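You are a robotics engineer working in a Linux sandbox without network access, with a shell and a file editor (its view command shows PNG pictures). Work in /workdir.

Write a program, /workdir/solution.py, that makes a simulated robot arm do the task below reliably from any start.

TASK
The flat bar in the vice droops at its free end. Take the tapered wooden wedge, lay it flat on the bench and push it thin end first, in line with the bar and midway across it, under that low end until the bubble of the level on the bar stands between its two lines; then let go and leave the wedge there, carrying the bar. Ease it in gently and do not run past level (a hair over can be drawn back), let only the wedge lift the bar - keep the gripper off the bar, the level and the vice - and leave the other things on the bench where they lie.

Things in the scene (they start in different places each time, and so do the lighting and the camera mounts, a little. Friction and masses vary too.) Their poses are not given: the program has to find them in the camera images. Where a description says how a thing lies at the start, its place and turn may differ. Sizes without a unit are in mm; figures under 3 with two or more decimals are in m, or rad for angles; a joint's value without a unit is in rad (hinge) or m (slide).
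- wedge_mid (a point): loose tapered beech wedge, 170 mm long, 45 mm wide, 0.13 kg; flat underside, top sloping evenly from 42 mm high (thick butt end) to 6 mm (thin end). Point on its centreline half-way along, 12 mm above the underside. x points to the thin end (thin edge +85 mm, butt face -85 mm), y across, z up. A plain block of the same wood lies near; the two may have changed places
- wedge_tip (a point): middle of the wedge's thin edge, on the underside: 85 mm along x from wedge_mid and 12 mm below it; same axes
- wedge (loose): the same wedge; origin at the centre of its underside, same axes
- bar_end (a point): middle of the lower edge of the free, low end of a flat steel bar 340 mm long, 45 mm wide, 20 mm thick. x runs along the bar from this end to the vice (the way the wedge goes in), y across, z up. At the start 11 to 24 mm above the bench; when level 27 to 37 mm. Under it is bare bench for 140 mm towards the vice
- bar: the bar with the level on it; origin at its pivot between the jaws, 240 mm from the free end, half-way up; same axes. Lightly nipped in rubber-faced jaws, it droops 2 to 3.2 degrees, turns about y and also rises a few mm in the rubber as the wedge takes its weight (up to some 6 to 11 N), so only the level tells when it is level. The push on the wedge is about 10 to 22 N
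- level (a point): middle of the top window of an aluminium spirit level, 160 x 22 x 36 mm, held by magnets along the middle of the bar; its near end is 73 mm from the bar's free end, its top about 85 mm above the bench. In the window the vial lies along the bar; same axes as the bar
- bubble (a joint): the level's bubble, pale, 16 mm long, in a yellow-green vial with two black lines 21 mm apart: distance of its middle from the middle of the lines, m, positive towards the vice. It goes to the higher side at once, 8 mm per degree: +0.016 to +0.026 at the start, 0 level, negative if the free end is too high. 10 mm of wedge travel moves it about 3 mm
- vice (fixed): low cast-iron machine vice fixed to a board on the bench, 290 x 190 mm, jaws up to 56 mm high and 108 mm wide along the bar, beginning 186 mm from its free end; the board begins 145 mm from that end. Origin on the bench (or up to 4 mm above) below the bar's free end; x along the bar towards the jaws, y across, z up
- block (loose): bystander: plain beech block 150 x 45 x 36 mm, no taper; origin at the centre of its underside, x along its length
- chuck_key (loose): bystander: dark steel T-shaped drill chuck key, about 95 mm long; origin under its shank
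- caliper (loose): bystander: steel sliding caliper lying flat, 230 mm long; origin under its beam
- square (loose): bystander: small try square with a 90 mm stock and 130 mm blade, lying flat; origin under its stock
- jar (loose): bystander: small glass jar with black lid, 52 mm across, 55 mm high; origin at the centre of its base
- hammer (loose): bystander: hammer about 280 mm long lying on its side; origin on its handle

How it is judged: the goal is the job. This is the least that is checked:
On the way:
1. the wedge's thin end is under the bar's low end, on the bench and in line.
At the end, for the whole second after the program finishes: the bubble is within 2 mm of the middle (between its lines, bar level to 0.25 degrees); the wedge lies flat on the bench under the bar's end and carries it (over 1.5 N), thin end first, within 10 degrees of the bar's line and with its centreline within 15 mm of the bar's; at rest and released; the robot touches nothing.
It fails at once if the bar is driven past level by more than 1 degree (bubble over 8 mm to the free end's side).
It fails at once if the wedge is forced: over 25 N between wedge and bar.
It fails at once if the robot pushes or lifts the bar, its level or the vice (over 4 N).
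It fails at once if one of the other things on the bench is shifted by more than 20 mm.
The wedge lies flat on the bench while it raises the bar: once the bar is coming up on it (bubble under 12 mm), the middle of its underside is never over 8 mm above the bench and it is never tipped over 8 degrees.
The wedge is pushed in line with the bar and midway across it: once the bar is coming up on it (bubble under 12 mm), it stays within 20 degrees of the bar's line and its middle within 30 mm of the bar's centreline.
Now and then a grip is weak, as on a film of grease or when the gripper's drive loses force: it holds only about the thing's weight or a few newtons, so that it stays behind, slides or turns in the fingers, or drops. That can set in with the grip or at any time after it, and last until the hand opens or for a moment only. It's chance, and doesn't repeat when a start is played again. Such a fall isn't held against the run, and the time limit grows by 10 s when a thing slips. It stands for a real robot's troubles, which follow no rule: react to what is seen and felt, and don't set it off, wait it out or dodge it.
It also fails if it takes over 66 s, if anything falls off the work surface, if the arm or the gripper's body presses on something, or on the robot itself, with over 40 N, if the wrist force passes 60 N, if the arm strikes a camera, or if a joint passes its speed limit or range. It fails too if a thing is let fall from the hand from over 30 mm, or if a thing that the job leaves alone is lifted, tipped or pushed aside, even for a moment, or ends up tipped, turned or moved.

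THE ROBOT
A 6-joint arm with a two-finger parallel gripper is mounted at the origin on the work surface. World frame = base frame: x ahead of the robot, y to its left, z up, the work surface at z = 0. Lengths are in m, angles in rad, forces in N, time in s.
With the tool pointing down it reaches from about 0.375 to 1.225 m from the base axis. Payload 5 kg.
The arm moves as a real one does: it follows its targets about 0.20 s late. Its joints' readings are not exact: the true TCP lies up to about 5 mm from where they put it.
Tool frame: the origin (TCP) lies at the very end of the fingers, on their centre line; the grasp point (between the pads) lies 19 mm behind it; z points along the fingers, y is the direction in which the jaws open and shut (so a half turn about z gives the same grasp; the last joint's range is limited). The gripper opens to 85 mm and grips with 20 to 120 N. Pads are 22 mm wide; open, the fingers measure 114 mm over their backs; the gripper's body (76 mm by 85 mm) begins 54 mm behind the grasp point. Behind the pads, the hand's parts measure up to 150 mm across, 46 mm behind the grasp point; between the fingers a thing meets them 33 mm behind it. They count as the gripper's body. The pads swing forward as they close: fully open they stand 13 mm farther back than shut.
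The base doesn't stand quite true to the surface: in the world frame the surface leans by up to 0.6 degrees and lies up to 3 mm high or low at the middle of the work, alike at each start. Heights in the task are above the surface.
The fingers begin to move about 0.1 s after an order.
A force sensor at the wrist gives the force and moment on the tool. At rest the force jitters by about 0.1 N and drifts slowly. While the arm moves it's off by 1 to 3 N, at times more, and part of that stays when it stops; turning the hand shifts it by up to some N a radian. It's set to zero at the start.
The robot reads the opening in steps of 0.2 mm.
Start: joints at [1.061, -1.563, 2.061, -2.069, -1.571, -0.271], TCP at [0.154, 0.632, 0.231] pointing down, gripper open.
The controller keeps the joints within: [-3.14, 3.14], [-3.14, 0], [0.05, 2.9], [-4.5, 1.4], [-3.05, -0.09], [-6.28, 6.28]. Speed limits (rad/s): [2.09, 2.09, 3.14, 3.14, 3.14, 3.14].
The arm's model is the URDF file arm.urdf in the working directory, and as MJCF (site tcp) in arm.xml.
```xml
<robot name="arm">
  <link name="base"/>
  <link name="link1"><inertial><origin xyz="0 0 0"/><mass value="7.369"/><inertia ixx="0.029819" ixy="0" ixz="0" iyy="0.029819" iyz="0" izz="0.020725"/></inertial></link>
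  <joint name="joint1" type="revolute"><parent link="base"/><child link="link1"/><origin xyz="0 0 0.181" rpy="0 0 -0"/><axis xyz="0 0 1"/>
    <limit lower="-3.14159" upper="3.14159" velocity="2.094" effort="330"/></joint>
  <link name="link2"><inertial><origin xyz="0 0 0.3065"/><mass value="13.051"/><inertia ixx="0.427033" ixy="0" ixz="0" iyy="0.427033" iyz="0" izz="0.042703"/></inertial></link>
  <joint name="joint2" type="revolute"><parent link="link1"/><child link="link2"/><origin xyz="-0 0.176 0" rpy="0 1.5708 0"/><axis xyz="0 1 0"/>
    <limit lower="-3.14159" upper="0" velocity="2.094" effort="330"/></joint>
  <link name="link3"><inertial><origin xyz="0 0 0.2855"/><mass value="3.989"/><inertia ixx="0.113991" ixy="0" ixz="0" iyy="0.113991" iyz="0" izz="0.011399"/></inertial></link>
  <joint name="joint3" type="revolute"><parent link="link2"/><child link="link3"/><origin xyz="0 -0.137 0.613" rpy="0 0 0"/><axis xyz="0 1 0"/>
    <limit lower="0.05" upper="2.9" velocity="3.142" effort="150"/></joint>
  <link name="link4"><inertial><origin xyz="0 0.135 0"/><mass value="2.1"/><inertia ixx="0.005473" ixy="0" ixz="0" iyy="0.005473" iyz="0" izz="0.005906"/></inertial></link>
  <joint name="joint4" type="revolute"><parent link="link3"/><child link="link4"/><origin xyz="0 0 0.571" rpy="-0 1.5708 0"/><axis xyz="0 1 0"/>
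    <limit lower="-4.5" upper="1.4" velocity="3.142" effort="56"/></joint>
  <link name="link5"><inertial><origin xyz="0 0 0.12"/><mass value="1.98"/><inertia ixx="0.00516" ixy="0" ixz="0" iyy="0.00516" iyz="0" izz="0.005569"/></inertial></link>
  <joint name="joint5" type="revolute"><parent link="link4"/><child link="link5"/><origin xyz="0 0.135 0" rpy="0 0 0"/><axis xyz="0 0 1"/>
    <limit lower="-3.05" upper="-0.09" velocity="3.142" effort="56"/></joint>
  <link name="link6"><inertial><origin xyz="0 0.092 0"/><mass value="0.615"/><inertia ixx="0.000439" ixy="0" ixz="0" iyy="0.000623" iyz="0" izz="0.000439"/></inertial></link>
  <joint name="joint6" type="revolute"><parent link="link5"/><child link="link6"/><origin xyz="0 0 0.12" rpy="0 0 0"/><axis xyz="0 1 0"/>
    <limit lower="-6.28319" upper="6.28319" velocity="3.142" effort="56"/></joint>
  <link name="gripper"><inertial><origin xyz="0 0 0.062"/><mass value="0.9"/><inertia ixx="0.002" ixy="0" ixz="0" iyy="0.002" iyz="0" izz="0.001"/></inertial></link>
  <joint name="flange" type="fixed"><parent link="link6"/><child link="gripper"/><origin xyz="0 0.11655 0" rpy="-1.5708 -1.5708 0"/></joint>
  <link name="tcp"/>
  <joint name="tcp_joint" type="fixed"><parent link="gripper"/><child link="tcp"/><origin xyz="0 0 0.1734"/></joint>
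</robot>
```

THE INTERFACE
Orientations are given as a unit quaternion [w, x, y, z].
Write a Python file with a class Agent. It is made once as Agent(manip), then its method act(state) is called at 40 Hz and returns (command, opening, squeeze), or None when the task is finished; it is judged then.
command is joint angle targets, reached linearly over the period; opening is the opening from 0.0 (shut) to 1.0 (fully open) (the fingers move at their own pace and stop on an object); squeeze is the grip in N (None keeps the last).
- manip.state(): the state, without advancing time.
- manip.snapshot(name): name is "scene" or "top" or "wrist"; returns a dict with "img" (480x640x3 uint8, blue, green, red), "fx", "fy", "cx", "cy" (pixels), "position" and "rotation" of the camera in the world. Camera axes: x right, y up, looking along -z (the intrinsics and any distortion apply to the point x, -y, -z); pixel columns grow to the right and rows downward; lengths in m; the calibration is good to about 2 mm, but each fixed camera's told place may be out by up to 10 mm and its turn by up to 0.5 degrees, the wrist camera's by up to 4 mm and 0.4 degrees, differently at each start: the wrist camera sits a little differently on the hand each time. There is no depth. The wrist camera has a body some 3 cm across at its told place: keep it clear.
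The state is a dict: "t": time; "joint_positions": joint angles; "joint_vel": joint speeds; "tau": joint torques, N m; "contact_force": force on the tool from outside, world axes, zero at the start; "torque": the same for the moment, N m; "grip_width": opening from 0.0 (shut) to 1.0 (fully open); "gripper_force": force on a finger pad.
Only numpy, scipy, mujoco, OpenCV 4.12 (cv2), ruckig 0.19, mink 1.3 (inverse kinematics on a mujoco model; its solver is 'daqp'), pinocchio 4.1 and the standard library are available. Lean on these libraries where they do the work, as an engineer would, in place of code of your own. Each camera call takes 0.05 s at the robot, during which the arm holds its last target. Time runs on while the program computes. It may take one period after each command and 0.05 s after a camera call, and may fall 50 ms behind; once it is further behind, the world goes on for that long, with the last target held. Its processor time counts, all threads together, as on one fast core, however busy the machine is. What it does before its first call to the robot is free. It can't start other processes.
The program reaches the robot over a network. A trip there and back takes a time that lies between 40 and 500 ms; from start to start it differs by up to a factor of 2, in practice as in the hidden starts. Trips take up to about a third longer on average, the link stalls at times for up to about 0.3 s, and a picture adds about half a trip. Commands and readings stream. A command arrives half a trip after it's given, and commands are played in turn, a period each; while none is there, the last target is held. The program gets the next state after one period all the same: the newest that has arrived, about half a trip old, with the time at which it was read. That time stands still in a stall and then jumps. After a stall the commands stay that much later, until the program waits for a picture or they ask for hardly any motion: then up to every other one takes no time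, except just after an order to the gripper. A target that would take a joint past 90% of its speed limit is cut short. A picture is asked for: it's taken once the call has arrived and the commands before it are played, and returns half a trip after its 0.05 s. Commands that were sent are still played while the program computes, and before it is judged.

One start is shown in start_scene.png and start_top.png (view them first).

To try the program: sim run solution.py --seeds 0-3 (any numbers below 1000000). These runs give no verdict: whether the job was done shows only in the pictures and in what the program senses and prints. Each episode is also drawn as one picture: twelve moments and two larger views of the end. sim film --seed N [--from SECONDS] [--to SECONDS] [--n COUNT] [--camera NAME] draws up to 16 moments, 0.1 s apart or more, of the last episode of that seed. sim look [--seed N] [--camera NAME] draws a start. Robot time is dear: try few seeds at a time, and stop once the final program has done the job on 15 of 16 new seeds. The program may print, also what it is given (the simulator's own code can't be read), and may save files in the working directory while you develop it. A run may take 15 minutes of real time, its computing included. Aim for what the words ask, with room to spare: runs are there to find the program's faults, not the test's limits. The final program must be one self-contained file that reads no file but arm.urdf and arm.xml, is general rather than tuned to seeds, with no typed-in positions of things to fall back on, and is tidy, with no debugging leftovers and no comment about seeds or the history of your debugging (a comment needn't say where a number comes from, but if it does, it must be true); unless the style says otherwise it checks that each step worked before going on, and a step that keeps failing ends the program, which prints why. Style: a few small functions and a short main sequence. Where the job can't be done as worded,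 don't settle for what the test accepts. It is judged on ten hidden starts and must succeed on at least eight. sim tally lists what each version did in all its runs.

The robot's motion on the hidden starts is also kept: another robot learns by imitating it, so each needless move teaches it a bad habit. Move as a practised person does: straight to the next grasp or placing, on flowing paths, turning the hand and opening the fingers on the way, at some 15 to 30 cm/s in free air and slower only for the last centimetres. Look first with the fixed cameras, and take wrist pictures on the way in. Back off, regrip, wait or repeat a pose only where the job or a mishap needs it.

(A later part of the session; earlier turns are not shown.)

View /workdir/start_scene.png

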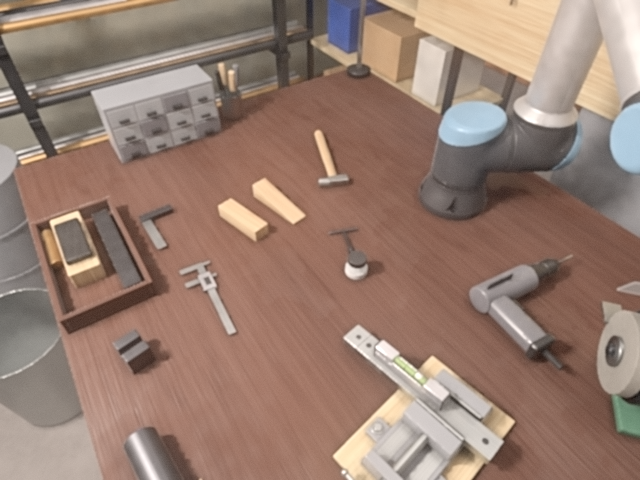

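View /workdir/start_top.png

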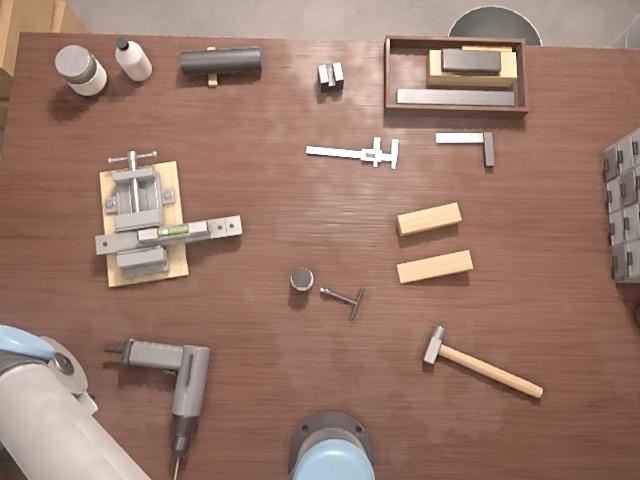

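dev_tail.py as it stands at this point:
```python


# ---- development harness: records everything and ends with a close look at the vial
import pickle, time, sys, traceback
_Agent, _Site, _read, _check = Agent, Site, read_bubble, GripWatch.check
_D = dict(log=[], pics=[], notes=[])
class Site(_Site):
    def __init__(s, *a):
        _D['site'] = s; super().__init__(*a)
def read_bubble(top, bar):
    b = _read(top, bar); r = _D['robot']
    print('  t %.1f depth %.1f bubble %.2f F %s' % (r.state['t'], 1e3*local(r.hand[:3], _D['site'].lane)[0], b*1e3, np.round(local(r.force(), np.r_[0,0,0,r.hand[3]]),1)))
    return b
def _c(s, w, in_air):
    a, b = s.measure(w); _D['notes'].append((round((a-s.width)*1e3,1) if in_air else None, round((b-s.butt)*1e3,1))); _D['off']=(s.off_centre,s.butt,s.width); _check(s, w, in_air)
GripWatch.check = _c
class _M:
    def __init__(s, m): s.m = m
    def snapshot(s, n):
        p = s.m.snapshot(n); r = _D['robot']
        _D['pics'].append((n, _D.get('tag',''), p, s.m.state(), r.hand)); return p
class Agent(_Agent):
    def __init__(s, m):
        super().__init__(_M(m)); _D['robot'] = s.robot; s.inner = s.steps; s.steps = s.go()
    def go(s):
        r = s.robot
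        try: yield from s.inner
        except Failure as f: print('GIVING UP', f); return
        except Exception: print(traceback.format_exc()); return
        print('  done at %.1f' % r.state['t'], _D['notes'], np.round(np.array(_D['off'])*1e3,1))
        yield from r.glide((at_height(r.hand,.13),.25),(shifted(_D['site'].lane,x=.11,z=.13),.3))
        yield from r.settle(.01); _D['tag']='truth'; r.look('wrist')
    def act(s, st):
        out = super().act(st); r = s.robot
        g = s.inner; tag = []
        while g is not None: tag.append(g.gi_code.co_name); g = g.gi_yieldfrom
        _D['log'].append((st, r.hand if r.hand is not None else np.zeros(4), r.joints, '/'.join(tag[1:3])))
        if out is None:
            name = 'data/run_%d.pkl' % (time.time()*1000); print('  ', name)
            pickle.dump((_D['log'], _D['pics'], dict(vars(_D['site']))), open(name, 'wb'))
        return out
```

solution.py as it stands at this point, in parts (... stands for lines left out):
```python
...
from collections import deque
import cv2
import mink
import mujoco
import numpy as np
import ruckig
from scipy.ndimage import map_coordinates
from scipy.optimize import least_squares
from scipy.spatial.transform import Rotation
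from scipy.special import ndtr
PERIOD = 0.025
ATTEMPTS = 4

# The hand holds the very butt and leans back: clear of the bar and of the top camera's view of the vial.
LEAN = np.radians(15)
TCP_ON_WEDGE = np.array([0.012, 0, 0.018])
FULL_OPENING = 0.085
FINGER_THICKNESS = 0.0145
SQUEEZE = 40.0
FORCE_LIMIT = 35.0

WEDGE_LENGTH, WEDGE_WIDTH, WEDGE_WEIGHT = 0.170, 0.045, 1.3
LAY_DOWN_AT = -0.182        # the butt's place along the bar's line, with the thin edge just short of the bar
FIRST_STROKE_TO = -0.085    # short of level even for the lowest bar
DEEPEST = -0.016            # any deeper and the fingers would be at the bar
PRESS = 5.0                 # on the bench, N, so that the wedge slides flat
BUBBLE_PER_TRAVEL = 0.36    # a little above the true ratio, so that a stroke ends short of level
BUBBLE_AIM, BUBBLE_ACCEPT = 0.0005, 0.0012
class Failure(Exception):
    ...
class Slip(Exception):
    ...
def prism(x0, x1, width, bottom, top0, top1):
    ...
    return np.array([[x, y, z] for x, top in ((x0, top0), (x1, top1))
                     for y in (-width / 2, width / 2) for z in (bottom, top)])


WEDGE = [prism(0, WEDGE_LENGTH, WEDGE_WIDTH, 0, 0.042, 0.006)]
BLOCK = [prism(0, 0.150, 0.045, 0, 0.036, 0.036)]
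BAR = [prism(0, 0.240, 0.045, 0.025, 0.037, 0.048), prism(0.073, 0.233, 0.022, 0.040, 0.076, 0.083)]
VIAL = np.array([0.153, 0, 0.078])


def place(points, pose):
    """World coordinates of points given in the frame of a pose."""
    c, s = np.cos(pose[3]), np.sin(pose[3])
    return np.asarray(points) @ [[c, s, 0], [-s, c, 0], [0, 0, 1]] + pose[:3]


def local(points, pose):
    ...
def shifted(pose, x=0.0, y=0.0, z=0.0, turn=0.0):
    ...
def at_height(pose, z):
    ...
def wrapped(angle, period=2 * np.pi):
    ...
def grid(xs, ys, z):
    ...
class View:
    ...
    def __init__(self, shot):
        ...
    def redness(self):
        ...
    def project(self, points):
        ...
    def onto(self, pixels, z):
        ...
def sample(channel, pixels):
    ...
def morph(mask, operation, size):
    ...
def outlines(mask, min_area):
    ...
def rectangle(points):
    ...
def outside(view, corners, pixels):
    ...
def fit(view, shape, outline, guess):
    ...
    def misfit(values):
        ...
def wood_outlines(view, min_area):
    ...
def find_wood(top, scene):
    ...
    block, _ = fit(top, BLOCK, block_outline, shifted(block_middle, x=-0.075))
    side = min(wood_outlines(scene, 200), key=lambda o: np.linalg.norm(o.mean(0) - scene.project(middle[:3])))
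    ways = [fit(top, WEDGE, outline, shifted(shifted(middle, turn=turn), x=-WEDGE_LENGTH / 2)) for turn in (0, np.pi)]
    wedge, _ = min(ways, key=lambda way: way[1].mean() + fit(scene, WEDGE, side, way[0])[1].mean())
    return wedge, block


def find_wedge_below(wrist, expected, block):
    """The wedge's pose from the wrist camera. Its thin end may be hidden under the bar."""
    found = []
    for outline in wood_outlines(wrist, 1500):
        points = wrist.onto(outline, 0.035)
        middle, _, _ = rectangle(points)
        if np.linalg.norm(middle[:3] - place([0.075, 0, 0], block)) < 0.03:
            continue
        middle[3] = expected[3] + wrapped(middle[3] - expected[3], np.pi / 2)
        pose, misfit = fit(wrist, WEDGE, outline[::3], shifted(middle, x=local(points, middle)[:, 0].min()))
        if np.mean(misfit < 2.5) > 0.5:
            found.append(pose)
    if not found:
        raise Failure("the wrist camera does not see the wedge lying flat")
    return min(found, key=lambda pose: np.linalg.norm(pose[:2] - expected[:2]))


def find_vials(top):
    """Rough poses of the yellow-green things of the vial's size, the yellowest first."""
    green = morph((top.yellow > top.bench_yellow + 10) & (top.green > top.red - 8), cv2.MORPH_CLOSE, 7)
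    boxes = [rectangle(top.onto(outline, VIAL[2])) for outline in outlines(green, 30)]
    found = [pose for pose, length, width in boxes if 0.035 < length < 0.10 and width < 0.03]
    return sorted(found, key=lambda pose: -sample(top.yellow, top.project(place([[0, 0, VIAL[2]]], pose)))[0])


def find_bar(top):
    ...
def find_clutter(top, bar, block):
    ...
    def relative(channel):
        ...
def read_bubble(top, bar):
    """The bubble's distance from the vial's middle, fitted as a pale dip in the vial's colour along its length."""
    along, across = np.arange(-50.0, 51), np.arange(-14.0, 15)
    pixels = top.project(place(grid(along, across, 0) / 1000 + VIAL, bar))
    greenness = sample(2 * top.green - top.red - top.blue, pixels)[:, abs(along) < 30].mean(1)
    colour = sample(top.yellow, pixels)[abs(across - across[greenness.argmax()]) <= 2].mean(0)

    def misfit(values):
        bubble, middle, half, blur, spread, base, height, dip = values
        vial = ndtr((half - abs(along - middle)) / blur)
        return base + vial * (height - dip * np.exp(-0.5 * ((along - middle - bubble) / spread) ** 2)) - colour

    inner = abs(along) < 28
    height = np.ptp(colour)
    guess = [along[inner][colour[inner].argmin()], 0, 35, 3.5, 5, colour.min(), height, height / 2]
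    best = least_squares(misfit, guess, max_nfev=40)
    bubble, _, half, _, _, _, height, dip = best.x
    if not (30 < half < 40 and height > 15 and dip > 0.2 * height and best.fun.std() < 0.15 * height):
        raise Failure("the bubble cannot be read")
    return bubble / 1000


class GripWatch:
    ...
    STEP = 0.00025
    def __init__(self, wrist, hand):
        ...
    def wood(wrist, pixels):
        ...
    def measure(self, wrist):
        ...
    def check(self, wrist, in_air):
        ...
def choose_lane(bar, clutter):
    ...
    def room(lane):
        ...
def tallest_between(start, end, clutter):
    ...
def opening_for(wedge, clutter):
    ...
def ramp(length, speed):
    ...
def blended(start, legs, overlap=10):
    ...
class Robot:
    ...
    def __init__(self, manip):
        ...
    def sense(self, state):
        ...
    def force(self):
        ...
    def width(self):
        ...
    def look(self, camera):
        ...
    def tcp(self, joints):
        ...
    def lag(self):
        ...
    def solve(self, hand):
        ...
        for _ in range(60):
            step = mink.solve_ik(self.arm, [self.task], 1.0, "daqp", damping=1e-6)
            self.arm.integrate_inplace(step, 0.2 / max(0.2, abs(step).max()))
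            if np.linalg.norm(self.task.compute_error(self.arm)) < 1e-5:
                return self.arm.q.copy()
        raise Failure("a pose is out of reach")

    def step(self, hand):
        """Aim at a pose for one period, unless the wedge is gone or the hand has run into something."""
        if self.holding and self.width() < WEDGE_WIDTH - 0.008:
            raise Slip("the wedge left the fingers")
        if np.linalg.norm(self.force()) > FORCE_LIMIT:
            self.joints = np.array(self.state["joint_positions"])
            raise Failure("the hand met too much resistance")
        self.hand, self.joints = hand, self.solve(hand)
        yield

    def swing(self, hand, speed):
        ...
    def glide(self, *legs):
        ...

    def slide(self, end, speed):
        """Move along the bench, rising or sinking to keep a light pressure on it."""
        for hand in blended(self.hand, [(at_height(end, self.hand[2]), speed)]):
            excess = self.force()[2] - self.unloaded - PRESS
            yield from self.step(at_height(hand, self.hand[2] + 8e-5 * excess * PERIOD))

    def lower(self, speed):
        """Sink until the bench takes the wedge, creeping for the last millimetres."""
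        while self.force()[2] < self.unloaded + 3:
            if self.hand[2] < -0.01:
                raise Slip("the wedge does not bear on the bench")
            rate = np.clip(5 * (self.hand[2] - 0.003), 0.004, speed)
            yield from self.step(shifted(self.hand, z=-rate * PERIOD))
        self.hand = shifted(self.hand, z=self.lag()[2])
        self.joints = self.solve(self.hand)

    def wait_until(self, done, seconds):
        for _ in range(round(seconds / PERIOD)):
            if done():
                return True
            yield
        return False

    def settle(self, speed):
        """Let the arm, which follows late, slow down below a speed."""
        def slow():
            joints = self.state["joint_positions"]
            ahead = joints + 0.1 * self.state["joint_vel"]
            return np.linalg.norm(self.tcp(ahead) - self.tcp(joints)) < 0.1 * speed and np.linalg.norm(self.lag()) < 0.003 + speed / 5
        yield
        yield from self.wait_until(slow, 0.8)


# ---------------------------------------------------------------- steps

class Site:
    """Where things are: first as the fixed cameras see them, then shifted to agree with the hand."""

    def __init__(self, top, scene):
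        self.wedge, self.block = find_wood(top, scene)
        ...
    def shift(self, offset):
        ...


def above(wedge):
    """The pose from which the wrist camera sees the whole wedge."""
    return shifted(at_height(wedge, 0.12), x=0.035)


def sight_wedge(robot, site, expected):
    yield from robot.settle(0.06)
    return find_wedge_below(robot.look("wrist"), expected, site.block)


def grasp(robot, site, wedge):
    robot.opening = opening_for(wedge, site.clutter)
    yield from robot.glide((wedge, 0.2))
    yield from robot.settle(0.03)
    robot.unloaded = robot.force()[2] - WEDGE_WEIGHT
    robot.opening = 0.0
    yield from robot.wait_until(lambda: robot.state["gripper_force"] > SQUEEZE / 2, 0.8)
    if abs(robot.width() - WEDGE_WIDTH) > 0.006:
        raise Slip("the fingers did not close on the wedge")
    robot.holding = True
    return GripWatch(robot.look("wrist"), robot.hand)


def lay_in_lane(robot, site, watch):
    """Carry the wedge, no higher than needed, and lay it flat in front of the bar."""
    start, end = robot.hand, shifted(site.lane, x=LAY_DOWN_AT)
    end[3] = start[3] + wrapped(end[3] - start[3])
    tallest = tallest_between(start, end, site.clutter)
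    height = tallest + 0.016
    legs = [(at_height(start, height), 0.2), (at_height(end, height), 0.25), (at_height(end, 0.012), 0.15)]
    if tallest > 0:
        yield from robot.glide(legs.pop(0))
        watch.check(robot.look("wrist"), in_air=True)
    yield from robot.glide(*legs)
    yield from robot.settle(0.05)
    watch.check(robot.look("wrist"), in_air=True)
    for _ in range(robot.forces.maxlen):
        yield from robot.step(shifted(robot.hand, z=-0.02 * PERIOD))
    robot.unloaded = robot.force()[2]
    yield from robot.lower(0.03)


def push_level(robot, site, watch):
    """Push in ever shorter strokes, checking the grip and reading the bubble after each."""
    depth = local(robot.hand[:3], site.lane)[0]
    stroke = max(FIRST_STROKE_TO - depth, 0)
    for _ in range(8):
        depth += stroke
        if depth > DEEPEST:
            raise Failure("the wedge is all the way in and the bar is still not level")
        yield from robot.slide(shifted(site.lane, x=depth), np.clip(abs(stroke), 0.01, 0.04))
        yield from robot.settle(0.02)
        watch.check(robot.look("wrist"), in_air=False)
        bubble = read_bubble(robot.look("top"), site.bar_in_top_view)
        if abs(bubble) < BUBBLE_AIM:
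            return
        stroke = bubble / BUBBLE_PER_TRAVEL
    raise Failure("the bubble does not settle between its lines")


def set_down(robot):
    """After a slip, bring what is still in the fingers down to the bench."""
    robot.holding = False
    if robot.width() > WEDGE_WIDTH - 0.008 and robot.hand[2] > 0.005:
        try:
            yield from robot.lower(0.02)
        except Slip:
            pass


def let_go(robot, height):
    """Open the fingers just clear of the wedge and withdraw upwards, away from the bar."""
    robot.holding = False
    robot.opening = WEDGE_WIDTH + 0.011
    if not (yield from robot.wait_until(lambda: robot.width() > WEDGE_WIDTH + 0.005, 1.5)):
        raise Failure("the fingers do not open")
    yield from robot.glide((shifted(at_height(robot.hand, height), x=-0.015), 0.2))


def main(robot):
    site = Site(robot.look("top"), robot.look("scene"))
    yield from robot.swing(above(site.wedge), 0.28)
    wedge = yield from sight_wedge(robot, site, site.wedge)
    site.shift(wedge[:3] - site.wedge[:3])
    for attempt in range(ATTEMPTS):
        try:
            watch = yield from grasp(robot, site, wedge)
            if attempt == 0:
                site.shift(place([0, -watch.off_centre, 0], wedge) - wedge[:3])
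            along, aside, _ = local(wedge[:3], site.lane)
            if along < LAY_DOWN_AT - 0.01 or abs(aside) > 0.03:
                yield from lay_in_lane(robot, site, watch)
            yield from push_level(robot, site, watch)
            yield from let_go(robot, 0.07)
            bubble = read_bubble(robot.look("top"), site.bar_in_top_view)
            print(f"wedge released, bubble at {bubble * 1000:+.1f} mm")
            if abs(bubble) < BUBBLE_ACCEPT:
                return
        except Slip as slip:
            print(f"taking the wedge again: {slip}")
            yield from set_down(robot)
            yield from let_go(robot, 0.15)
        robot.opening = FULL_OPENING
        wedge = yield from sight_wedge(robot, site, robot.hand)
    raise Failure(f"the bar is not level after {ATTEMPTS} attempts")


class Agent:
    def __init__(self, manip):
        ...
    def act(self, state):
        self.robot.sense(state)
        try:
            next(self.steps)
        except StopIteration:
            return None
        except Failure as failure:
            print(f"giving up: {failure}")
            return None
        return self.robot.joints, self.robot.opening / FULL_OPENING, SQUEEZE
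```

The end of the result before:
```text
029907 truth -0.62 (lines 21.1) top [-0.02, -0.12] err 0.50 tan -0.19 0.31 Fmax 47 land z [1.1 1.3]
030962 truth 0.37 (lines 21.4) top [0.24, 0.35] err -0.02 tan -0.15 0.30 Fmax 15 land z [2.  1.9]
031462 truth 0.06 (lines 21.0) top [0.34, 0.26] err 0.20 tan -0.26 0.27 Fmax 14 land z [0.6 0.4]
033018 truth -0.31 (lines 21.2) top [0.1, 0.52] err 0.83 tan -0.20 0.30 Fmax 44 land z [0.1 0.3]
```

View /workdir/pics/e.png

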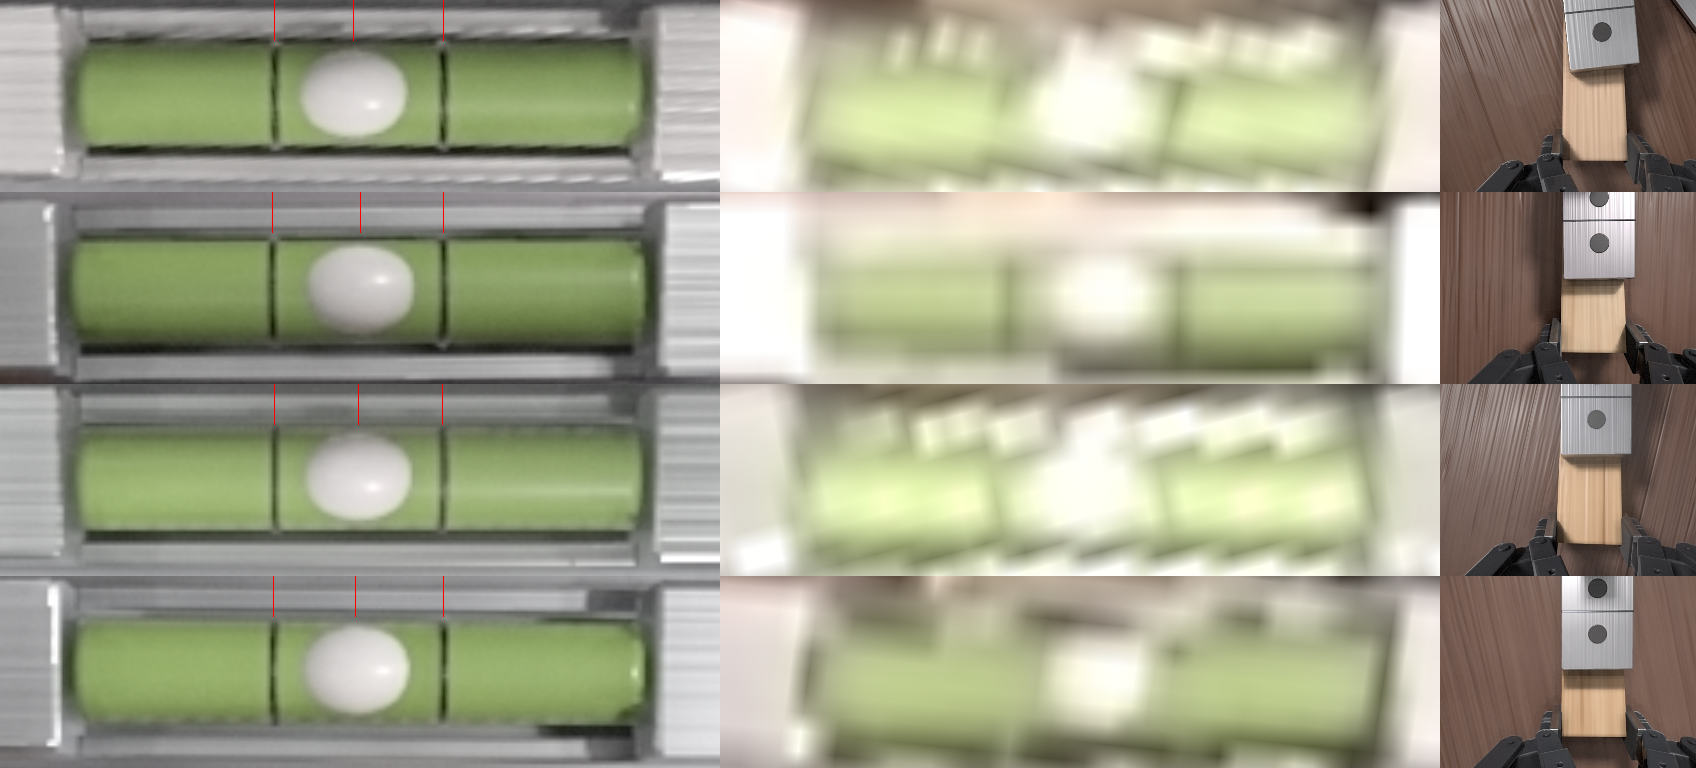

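```bash
cd /workdir; cat > tl.py <<'E'
import pickle,glob,sys,numpy as np,mujoco,cv2
m=mujoco.MjModel.from_xml_path('arm.xml');d=mujoco.MjData(m)
def fk(q): d.qpos[:]=q;mujoco.mj_kinematics(m,d);return d.site_xpos[0].copy()
rows=[]
for k in sys.argv[1:]:
    log,pics,site=pickle.load(open(glob.glob(f'data/run_*{k}.pkl')[0],'rb'))
    t=np.array([l[0]['t'] for l in log]);u=np.r_[True,np.diff(t)>1e-6];t=t[u];log=[l for l,a in zip(log,u) if a]
    p=np.array([fk(l[0]['joint_positions']) for l in log]);v=np.linalg.norm(np.gradient(p,t,axis=0),axis=1)
    F=np.array([l[0]['contact_force'] for l in log]);W=1800;S=W/t[-1];im=np.full((420,W,3),255,np.uint8)
    def pl(y,sc,c,o=400): cv2.polylines(im,[np.c_[t*S,o-y*sc].astype(np.int32)],False,c,1,cv2.LINE_AA)
    pl(v,1000,(0,0,0));pl(p[:,2],1000,(255,0,0));pl(F[:,2],8,(0,0,255));pl(np.linalg.norm(F[:,:2],axis=1),8,(0,160,0));pl(np.array([l[0]['grip_width'] for l in log]),200,(200,0,200));pl(np.array([l[0]['gripper_force'] for l in log]),4,(0,160,220))
    last='';j=0
    for tt,l in zip(t,log):
        if l[3]!=last: last=l[3];j+=1;cv2.line(im,(int(tt*S),0),(int(tt*S),420),(200,200,200));cv2.putText(im,'%.1f %s'%(tt,last),(int(tt*S),15+14*(j%7)),0,.4,(0,0,0))
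    rows.append(im)
cv2.imwrite('pics/t.png',np.vstack(rows))
E
python tl.py 030962 033018
```

View /workdir/pics/t.png

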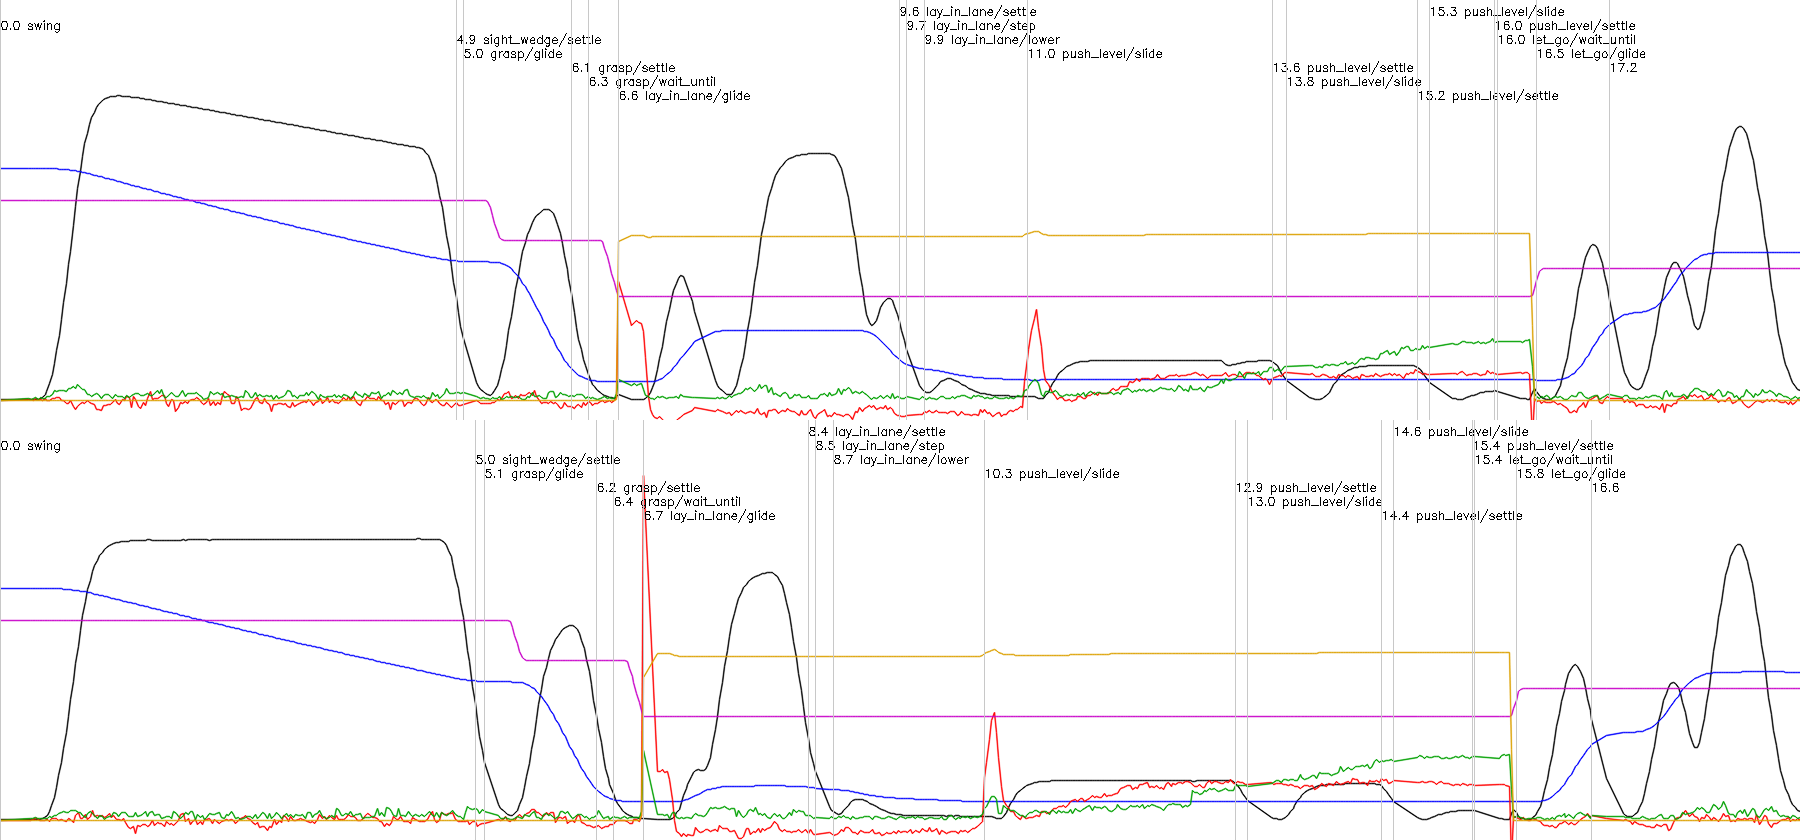

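```bash
cd /workdir; python - <<'E'
s=open('solution.py').read()
def rep(a,b):
    global s
    assert s.count(a)==1,a
    s=s.replace(a,b)
def sect(a,b,new):
    global s
    i=s.index(a);j=s.index(b,i);s=s[:i]+new+s[j:]
rep("FORCE_LIMIT = 35.0\n","PUSH_LIMIT, PRESS_LIMIT = 24.0, 38.0\n")
sect("def find_wedge_below","def find_vials",'''def find_wedge_below(wrist, expected, block):
    """The wedge's pose from the wrist camera, or None. Its thin end may be hidden under the bar."""
    found = []
    for outline in wood_outlines(wrist, 1500):
        points = wrist.onto(outline, 0.035)
        middle, _, width = rectangle(points)
        if width > 0.07 or np.linalg.norm(middle[:3] - place([0.075, 0, 0], block)) < 0.045:
            continue
        middle[3] = expected[3] + wrapped(middle[3] - expected[3], np.pi / 2)
        pose, misfit = fit(wrist, WEDGE, outline[::3], shifted(middle, x=local(points, middle)[:, 0].min()))
        if np.mean(misfit < 2.5) > 0.55:
            found.append(pose)
    return min(found, key=lambda pose: np.linalg.norm(pose[:2] - expected[:2]), default=None)


''')
rep('''    """The bubble's distance from the vial's middle, fitted as a pale dip in the vial's colour along its length."""
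''','''    """The bubble's distance from the vial's middle, or None: a pale dip fitted to the colour along the vial."""
''')
rep('''        raise Failure("the bubble cannot be read")
    return bubble / 1000
''','''        return None
    to_camera = local(top.eye, bar) - VIAL
    return bubble / 1000 + BUBBLE_ABOVE_VIAL * to_camera[0] / to_camera[2]
''')
rep("VIAL = np.array([0.153, 0, 0.078])\n","VIAL = np.array([0.153, 0, 0.078])\nBUBBLE_ABOVE_VIAL = 0.002   # shifts the bubble a little in a slanting view\n")
rep('''        if np.linalg.norm(self.force()) > FORCE_LIMIT:
            self.joints = np.array(self.state["joint_positions"])
            raise Failure("the hand met too much resistance")
''','''        if np.linalg.norm(self.force()[:2]) > PUSH_LIMIT or self.force()[2] > PRESS_LIMIT:
            self.halt()
            yield from self.settle(0.01)
            raise Slip("the hand met too much resistance")
''')
rep('''    def step(self, hand):''','''    def halt(self):
        """Take the target back to where the hand is."""
        self.hand = self.hand + np.r_[self.lag(), 0]
        self.joints = self.solve(self.hand)

    def step(self, hand):''')
rep("8e-5","6e-5")
sect("    def lower(self","    def wait_until",'''    def lower(self, force, floor):
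        """Sink, creeping for the last millimetres. True if the bench pushes back before the floor is reached."""
        while self.force()[2] < self.unloaded + force:
            if self.hand[2] < floor:
                return False
            rate = np.clip(5 * (self.hand[2] - 0.003), 0.004, 0.03)
            yield from self.step(shifted(self.hand, z=-rate * PERIOD))
        self.halt()
        return True

''')
sect("    def settle(self","# ---------------------------------------------------------------- steps",'''    def speed(self):
        joints = self.state["joint_positions"]
        return np.linalg.norm(self.tcp(joints + PERIOD * self.state["joint_vel"]) - self.tcp(joints)) / PERIOD

    def settle(self, speed):
        """Let the arm, which follows late, arrive and slow down below a speed."""
        yield
        yield from self.wait_until(lambda: self.speed() < speed and np.linalg.norm(self.lag()) < 0.003 + speed / 5, 0.8)


''')
sect("def sight_wedge","def lay_in_lane",'''def sight_wedge(robot, site, expected):
    """Find the wedge with the wrist camera, moving only if its butt is not well in view."""
    for _ in range(4):
        yield from robot.settle(0.06)
        wedge = find_wedge_below(robot.look("wrist"), expected, site.block)
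        if wedge is None:
            yield from robot.glide((shifted(robot.hand, x=-0.04, z=0.05), 0.2))
            continue
        ahead, aside, _ = local(robot.hand[:3], wedge)
        if -0.04 < ahead < 0.062 and abs(aside) < 0.03:
            return wedge
        yield from robot.glide((above(wedge), 0.2))
    raise Failure("the wrist camera does not find the wedge lying flat")


def sight_bubble(robot, site):
    for _ in range(4):
        bubble = read_bubble(robot.look("top"), site.bar_in_top_view)
        if bubble is not None:
            return bubble
    raise Failure("the bubble cannot be read")


def grasp(robot, site, wedge):
    """Take the wedge by its butt, closing slowly at the last so as not to knock it against the bench."""
    robot.opening = opening_for(wedge, site.clutter)
    yield from robot.glide((wedge, 0.2))
    yield from robot.settle(0.04)
    robot.unloaded = robot.force()[2] - WEDGE_WEIGHT
    for robot.opening in np.linspace(WEDGE_WIDTH + 0.008, WEDGE_WIDTH - 0.002, 8):
        yield
    robot.opening = 0.0
    firm = yield from robot.wait_until(lambda: robot.state["gripper_force"] > SQUEEZE / 2, 0.8)
    if not firm or abs(robot.width() - WEDGE_WIDTH) > 0.006:
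        raise Slip("the fingers did not close firmly on the wedge")
    robot.holding = True
    return GripWatch(robot.look("wrist"), robot.hand)


''')
rep('''    yield from robot.lower(0.03)
''','''    if not (yield from robot.lower(force=3, floor=-0.008)):
        raise Slip("the wedge does not bear on the bench")
''')
s=s.replace('''read_bubble(robot.look("top"), site.bar_in_top_view)
        if abs(bubble) < BUBBLE_AIM''','''sight_bubble(robot, site)
        if abs(bubble) < BUBBLE_AIM''').replace('''read_bubble(robot.look("top"), site.bar_in_top_view)
            print''','''sight_bubble(robot, site)
            print''')
sect("    if robot.width() > WEDGE_WIDTH - 0.008 and","def let_go",'''    if robot.width() > WEDGE_WIDTH - 0.008 and robot.hand[2] > 0.005:
        yield from robot.lower(force=10, floor=0.002)


''')
rep("        except Failure as failure:","        except (Failure, Slip) as failure:")
open('solution.py','w').write(s)
t=open('dev_tail.py').read().replace("b*1e3,","(b if b is not None else np.nan)*1e3,").replace("round((a-s.width)*1e3,1)","float(round((a-s.width)*1e3,1))").replace("round((b-s.butt)*1e3,1)","float(round((b-s.butt)*1e3,1))").replace("except Failure as f","except (Failure, Slip) as f")
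open('dev_tail.py','w').write(t)
E
cat solution.py dev_tail.py > dev.py; sim run dev.py --seeds 4-11 | grep -v drawn; python ev.py 8
```

View /workdir/pics/e.png

```text
seed 4: ran (20.97 s, 0.07 s of it while the program computed)
  peaks (forces smoothed over 0.04 s; joint_speed as a share of its limit): {'wrist_N': 12.2, 'joint_speed': 0.27}
  printed:
      t 13.8 depth -85.0 bubble 13.88 F [-3.4 -0.1  4.5]
      t 15.3 depth -46.4 bubble 1.50 F [-6.6 -0.2  4.9]
      t 16.2 depth -42.3 bubble 0.14 F [-7.1  0.1  4.6]
      t 17.4 depth -57.3 bubble -0.01 F [-0.3 -0.3  0.3]
    wedge released, bubble at -0.0 mm
      done at 17.4 [(0.0, 0.0), (-0.3, -0.3), (None, 0.0), (None, 0.2), (None, 0.2)] [ 0.8 10.8 43.8]
       data/run_1799215205135.pkl
seed 5: ran (20.34 s, 0.08 s of it while the program computed)
  peaks (forces smoothed over 0.04 s; joint_speed as a share of its limit): {'wrist_N': 11.97, 'joint_speed': 0.25}
  printed:
      t 13.3 depth -85.0 bubble 12.25 F [-4.7  0.1  5.5]
      t 14.8 depth -51.0 bubble 1.74 F [-7.8 -0.1  6.6]
      t 15.6 depth -46.1 bubble -0.06 F [-8.4 -0.1  5.7]
      t 16.9 depth -61.1 bubble -0.06 F [-0.6  0.3  0.9]
    wedge released, bubble at -0.1 mm
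      done at 16.9 [(0.0, 0.0), (None, 0.0), (None, 0.0), (None, 0.3)] [-0.5 13.5 44.2]
       data/run_1799215204863.pkl
seed 6: ran (21.85 s, 0.08 s of it while the program computed)
  peaks (forces smoothed over 0.04 s; joint_speed as a share of its limit): {'wrist_N': 13.1, 'joint_speed': 0.28}
  printed:
      t 14.5 depth -85.0 bubble 9.73 F [-3.8  0.6  4.2]
      t 15.9 depth -58.0 bubble 1.35 F [-6.4  0.3  4. ]
      t 16.7 depth -54.2 bubble -0.00 F [-6.8  0.   4.1]
      t 18.0 depth -69.2 bubble -0.25 F [0.2 0.4 0.3]
    wedge released, bubble at -0.3 mm
      done at 18.0 [(-0.3, 0.0), (-0.3, -0.3), (None, 0.3), (None, 0.3), (None, 0.3)] [-1.1 14.  46. ]
       data/run_1799215205837.pkl
seed 7: ran (20.75 s, 0.09 s of it while the program computed)
  peaks (forces smoothed over 0.04 s; joint_speed as a share of its limit): {'wrist_N': 10.28, 'joint_speed': 0.24}
  printed:
      t 13.7 depth -85.0 bubble 13.84 F [-3.3  0.1  5. ]
      t 15.3 depth -46.6 bubble 1.40 F [-6.1 -0.2  5.2]
      t 16.1 depth -42.7 bubble 0.12 F [-6.7  0.3  5.1]
      t 17.3 depth -57.7 bubble 0.11 F [-0.4 -0.3  1. ]
    wedge released, bubble at +0.1 mm
      done at 17.3 [(-0.3, 0.0), (None, 0.0), (None, 0.0), (None, 0.0)] [ 0.3 13.5 45.2]
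       data/run_1799215205154.pkl
seed 8: ran (22.56 s, 0.07 s of it while the program computed)
  peaks (forces smoothed over 0.04 s; joint_speed as a share of its limit): {'wrist_N': 16.06, 'joint_speed': 0.26}
  printed:
      t 14.4 depth -85.0 bubble 9.05 F [-4.4 -0.6  1.9]
      t 16.0 depth -59.9 bubble 1.47 F [-6.2 -0.4  2.5]
      t 16.9 depth -55.8 bubble -0.90 F [-6.9 -0.2  2.8]
      t 17.5 depth -58.3 bubble -0.35 F [ 2.2 -1.6  4.5]
      t 18.9 depth -73.3 bubble -0.11 F [-0.3 -0.6 -0.1]
    wedge released, bubble at -0.1 mm
      done at 18.9 [(0.0, 0.2), (0.3, 0.2), (None, 0.2), (None, 0.2), (None, 0.2), (None, 0.2)] [ 0.3 13.  44.8]
       data/run_1799215234409.pkl
seed 9: ran (21.14 s, 0.07 s of it while the program computed)
  peaks (forces smoothed over 0.04 s; joint_speed as a share of its limit): {'wrist_N': 15.54, 'joint_speed': 0.26}
  printed:
      t 14.2 depth -85.0 bubble 11.13 F [-4.4  0.1  2.7]
      t 15.7 depth -54.1 bubble 1.25 F [-6.7 -0.2  3.3]
      t 16.4 depth -50.6 bubble 0.30 F [-7.3  0.   3.5]
      t 17.7 depth -65.6 bubble 0.14 F [-0.3 -0.1  0.6]
    wedge released, bubble at +0.1 mm
      done at 17.7 [(-0.3, 0.0), (0.0, 0.0), (None, 0.3), (None, 0.3), (None, 0.3)] [-0.7 15.  45.8]
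       data/run_1799215232723.pkl
seed 10: ran (28.05 s, 0.07 s of it while the program computed)
  peaks (forces smoothed over 0.04 s; joint_speed as a share of its limit): {'wrist_N': 16.21, 'joint_speed': 0.3}
  printed:
    taking the wedge again: the wedge sagged in the fingers
      t 20.9 depth -85.0 bubble 9.96 F [-5.  -0.1  4.7]
      t 22.4 depth -57.3 bubble 1.26 F [-7.1  0.3  5.5]
      t 23.1 depth -53.8 bubble 0.23 F [-7.7  0.1  5.1]
      t 24.5 depth -68.8 bubble 0.21 F [-0.2  0.1  0.8]
    wedge released, bubble at +0.2 mm
      done at 24.5 [(-2.7, -2.3), (0.0, 0.0), (0.0, 0.0), (None, 0.0), (None, 0.3), (None, 0.3)] [ 0.5 12.5 44.2]
       data/run_1799215242275.pkl
seed 11: ran (22.2 s, 0.07 s of it while the program computed)
  peaks (forces smoothed over 0.04 s; joint_speed as a share of its limit): {'wrist_N': 16.12, 'joint_speed': 0.27}
  printed:
      t 14.8 depth -85.0 bubble 11.85 F [-3.9  0.2  5.8]
      t 16.4 depth -52.1 bubble 1.71 F [-6.5 -0.3  5.7]
      t 17.3 depth -47.3 bubble 0.33 F [-7.4  0.2  5.1]
      t 18.6 depth -62.3 bubble 0.68 F [-0.5  0.2  0.6]
    wedge released, bubble at +0.7 mm
      done at 18.6 [(0.0, 0.5), (-0.3, 1.0), (None, 1.0), (None, 1.5), (None, 1.8)] [-0.5 11.  44.2]
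       data/run_1799215236057.pkl
8 run
204863 truth 0.62 (lines 21.0) top [-0.06, -0.06] err -0.69 tan -0.31 0.25 Fmax 32 land z [1.7 1.9]
205135 truth 0.75 (lines 21.0) top [0.14, -0.01] err -0.76 tan -0.21 0.27 Fmax 23 land z [1.2 1.3]
205154 truth 1.71 (lines 21.5) top [0.12, 0.11] err -1.60 tan -0.29 0.30 Fmax 26 land z [0.2 0.4]
205837 truth -1.41 (lines 21.4) top [-0.0, -0.25] err 1.16 tan -0.27 0.19 Fmax 27 land z [-0.1 -0.1]
232723 truth 0.25 (lines 21.2) top [0.3, 0.14] err -0.10 tan -0.18 0.25 Fmax 28 land z [0.3 0. ]
234409 truth 0.37 (lines 21.1) top [-0.35, -0.11] err -0.48 tan -0.20 0.23 Fmax 18 land z [1.8 1.6]
236057 truth 0.68 (lines 21.1) top [0.33, 0.68] err 0.00 tan -0.30 0.20 Fmax 19 land z [0.6 0.9]
242275 truth 1.77 (lines 20.8) top [0.23, 0.21] err -1.56 tan -0.29 0.16 Fmax 24 land z [-0.4 -0.1]
```

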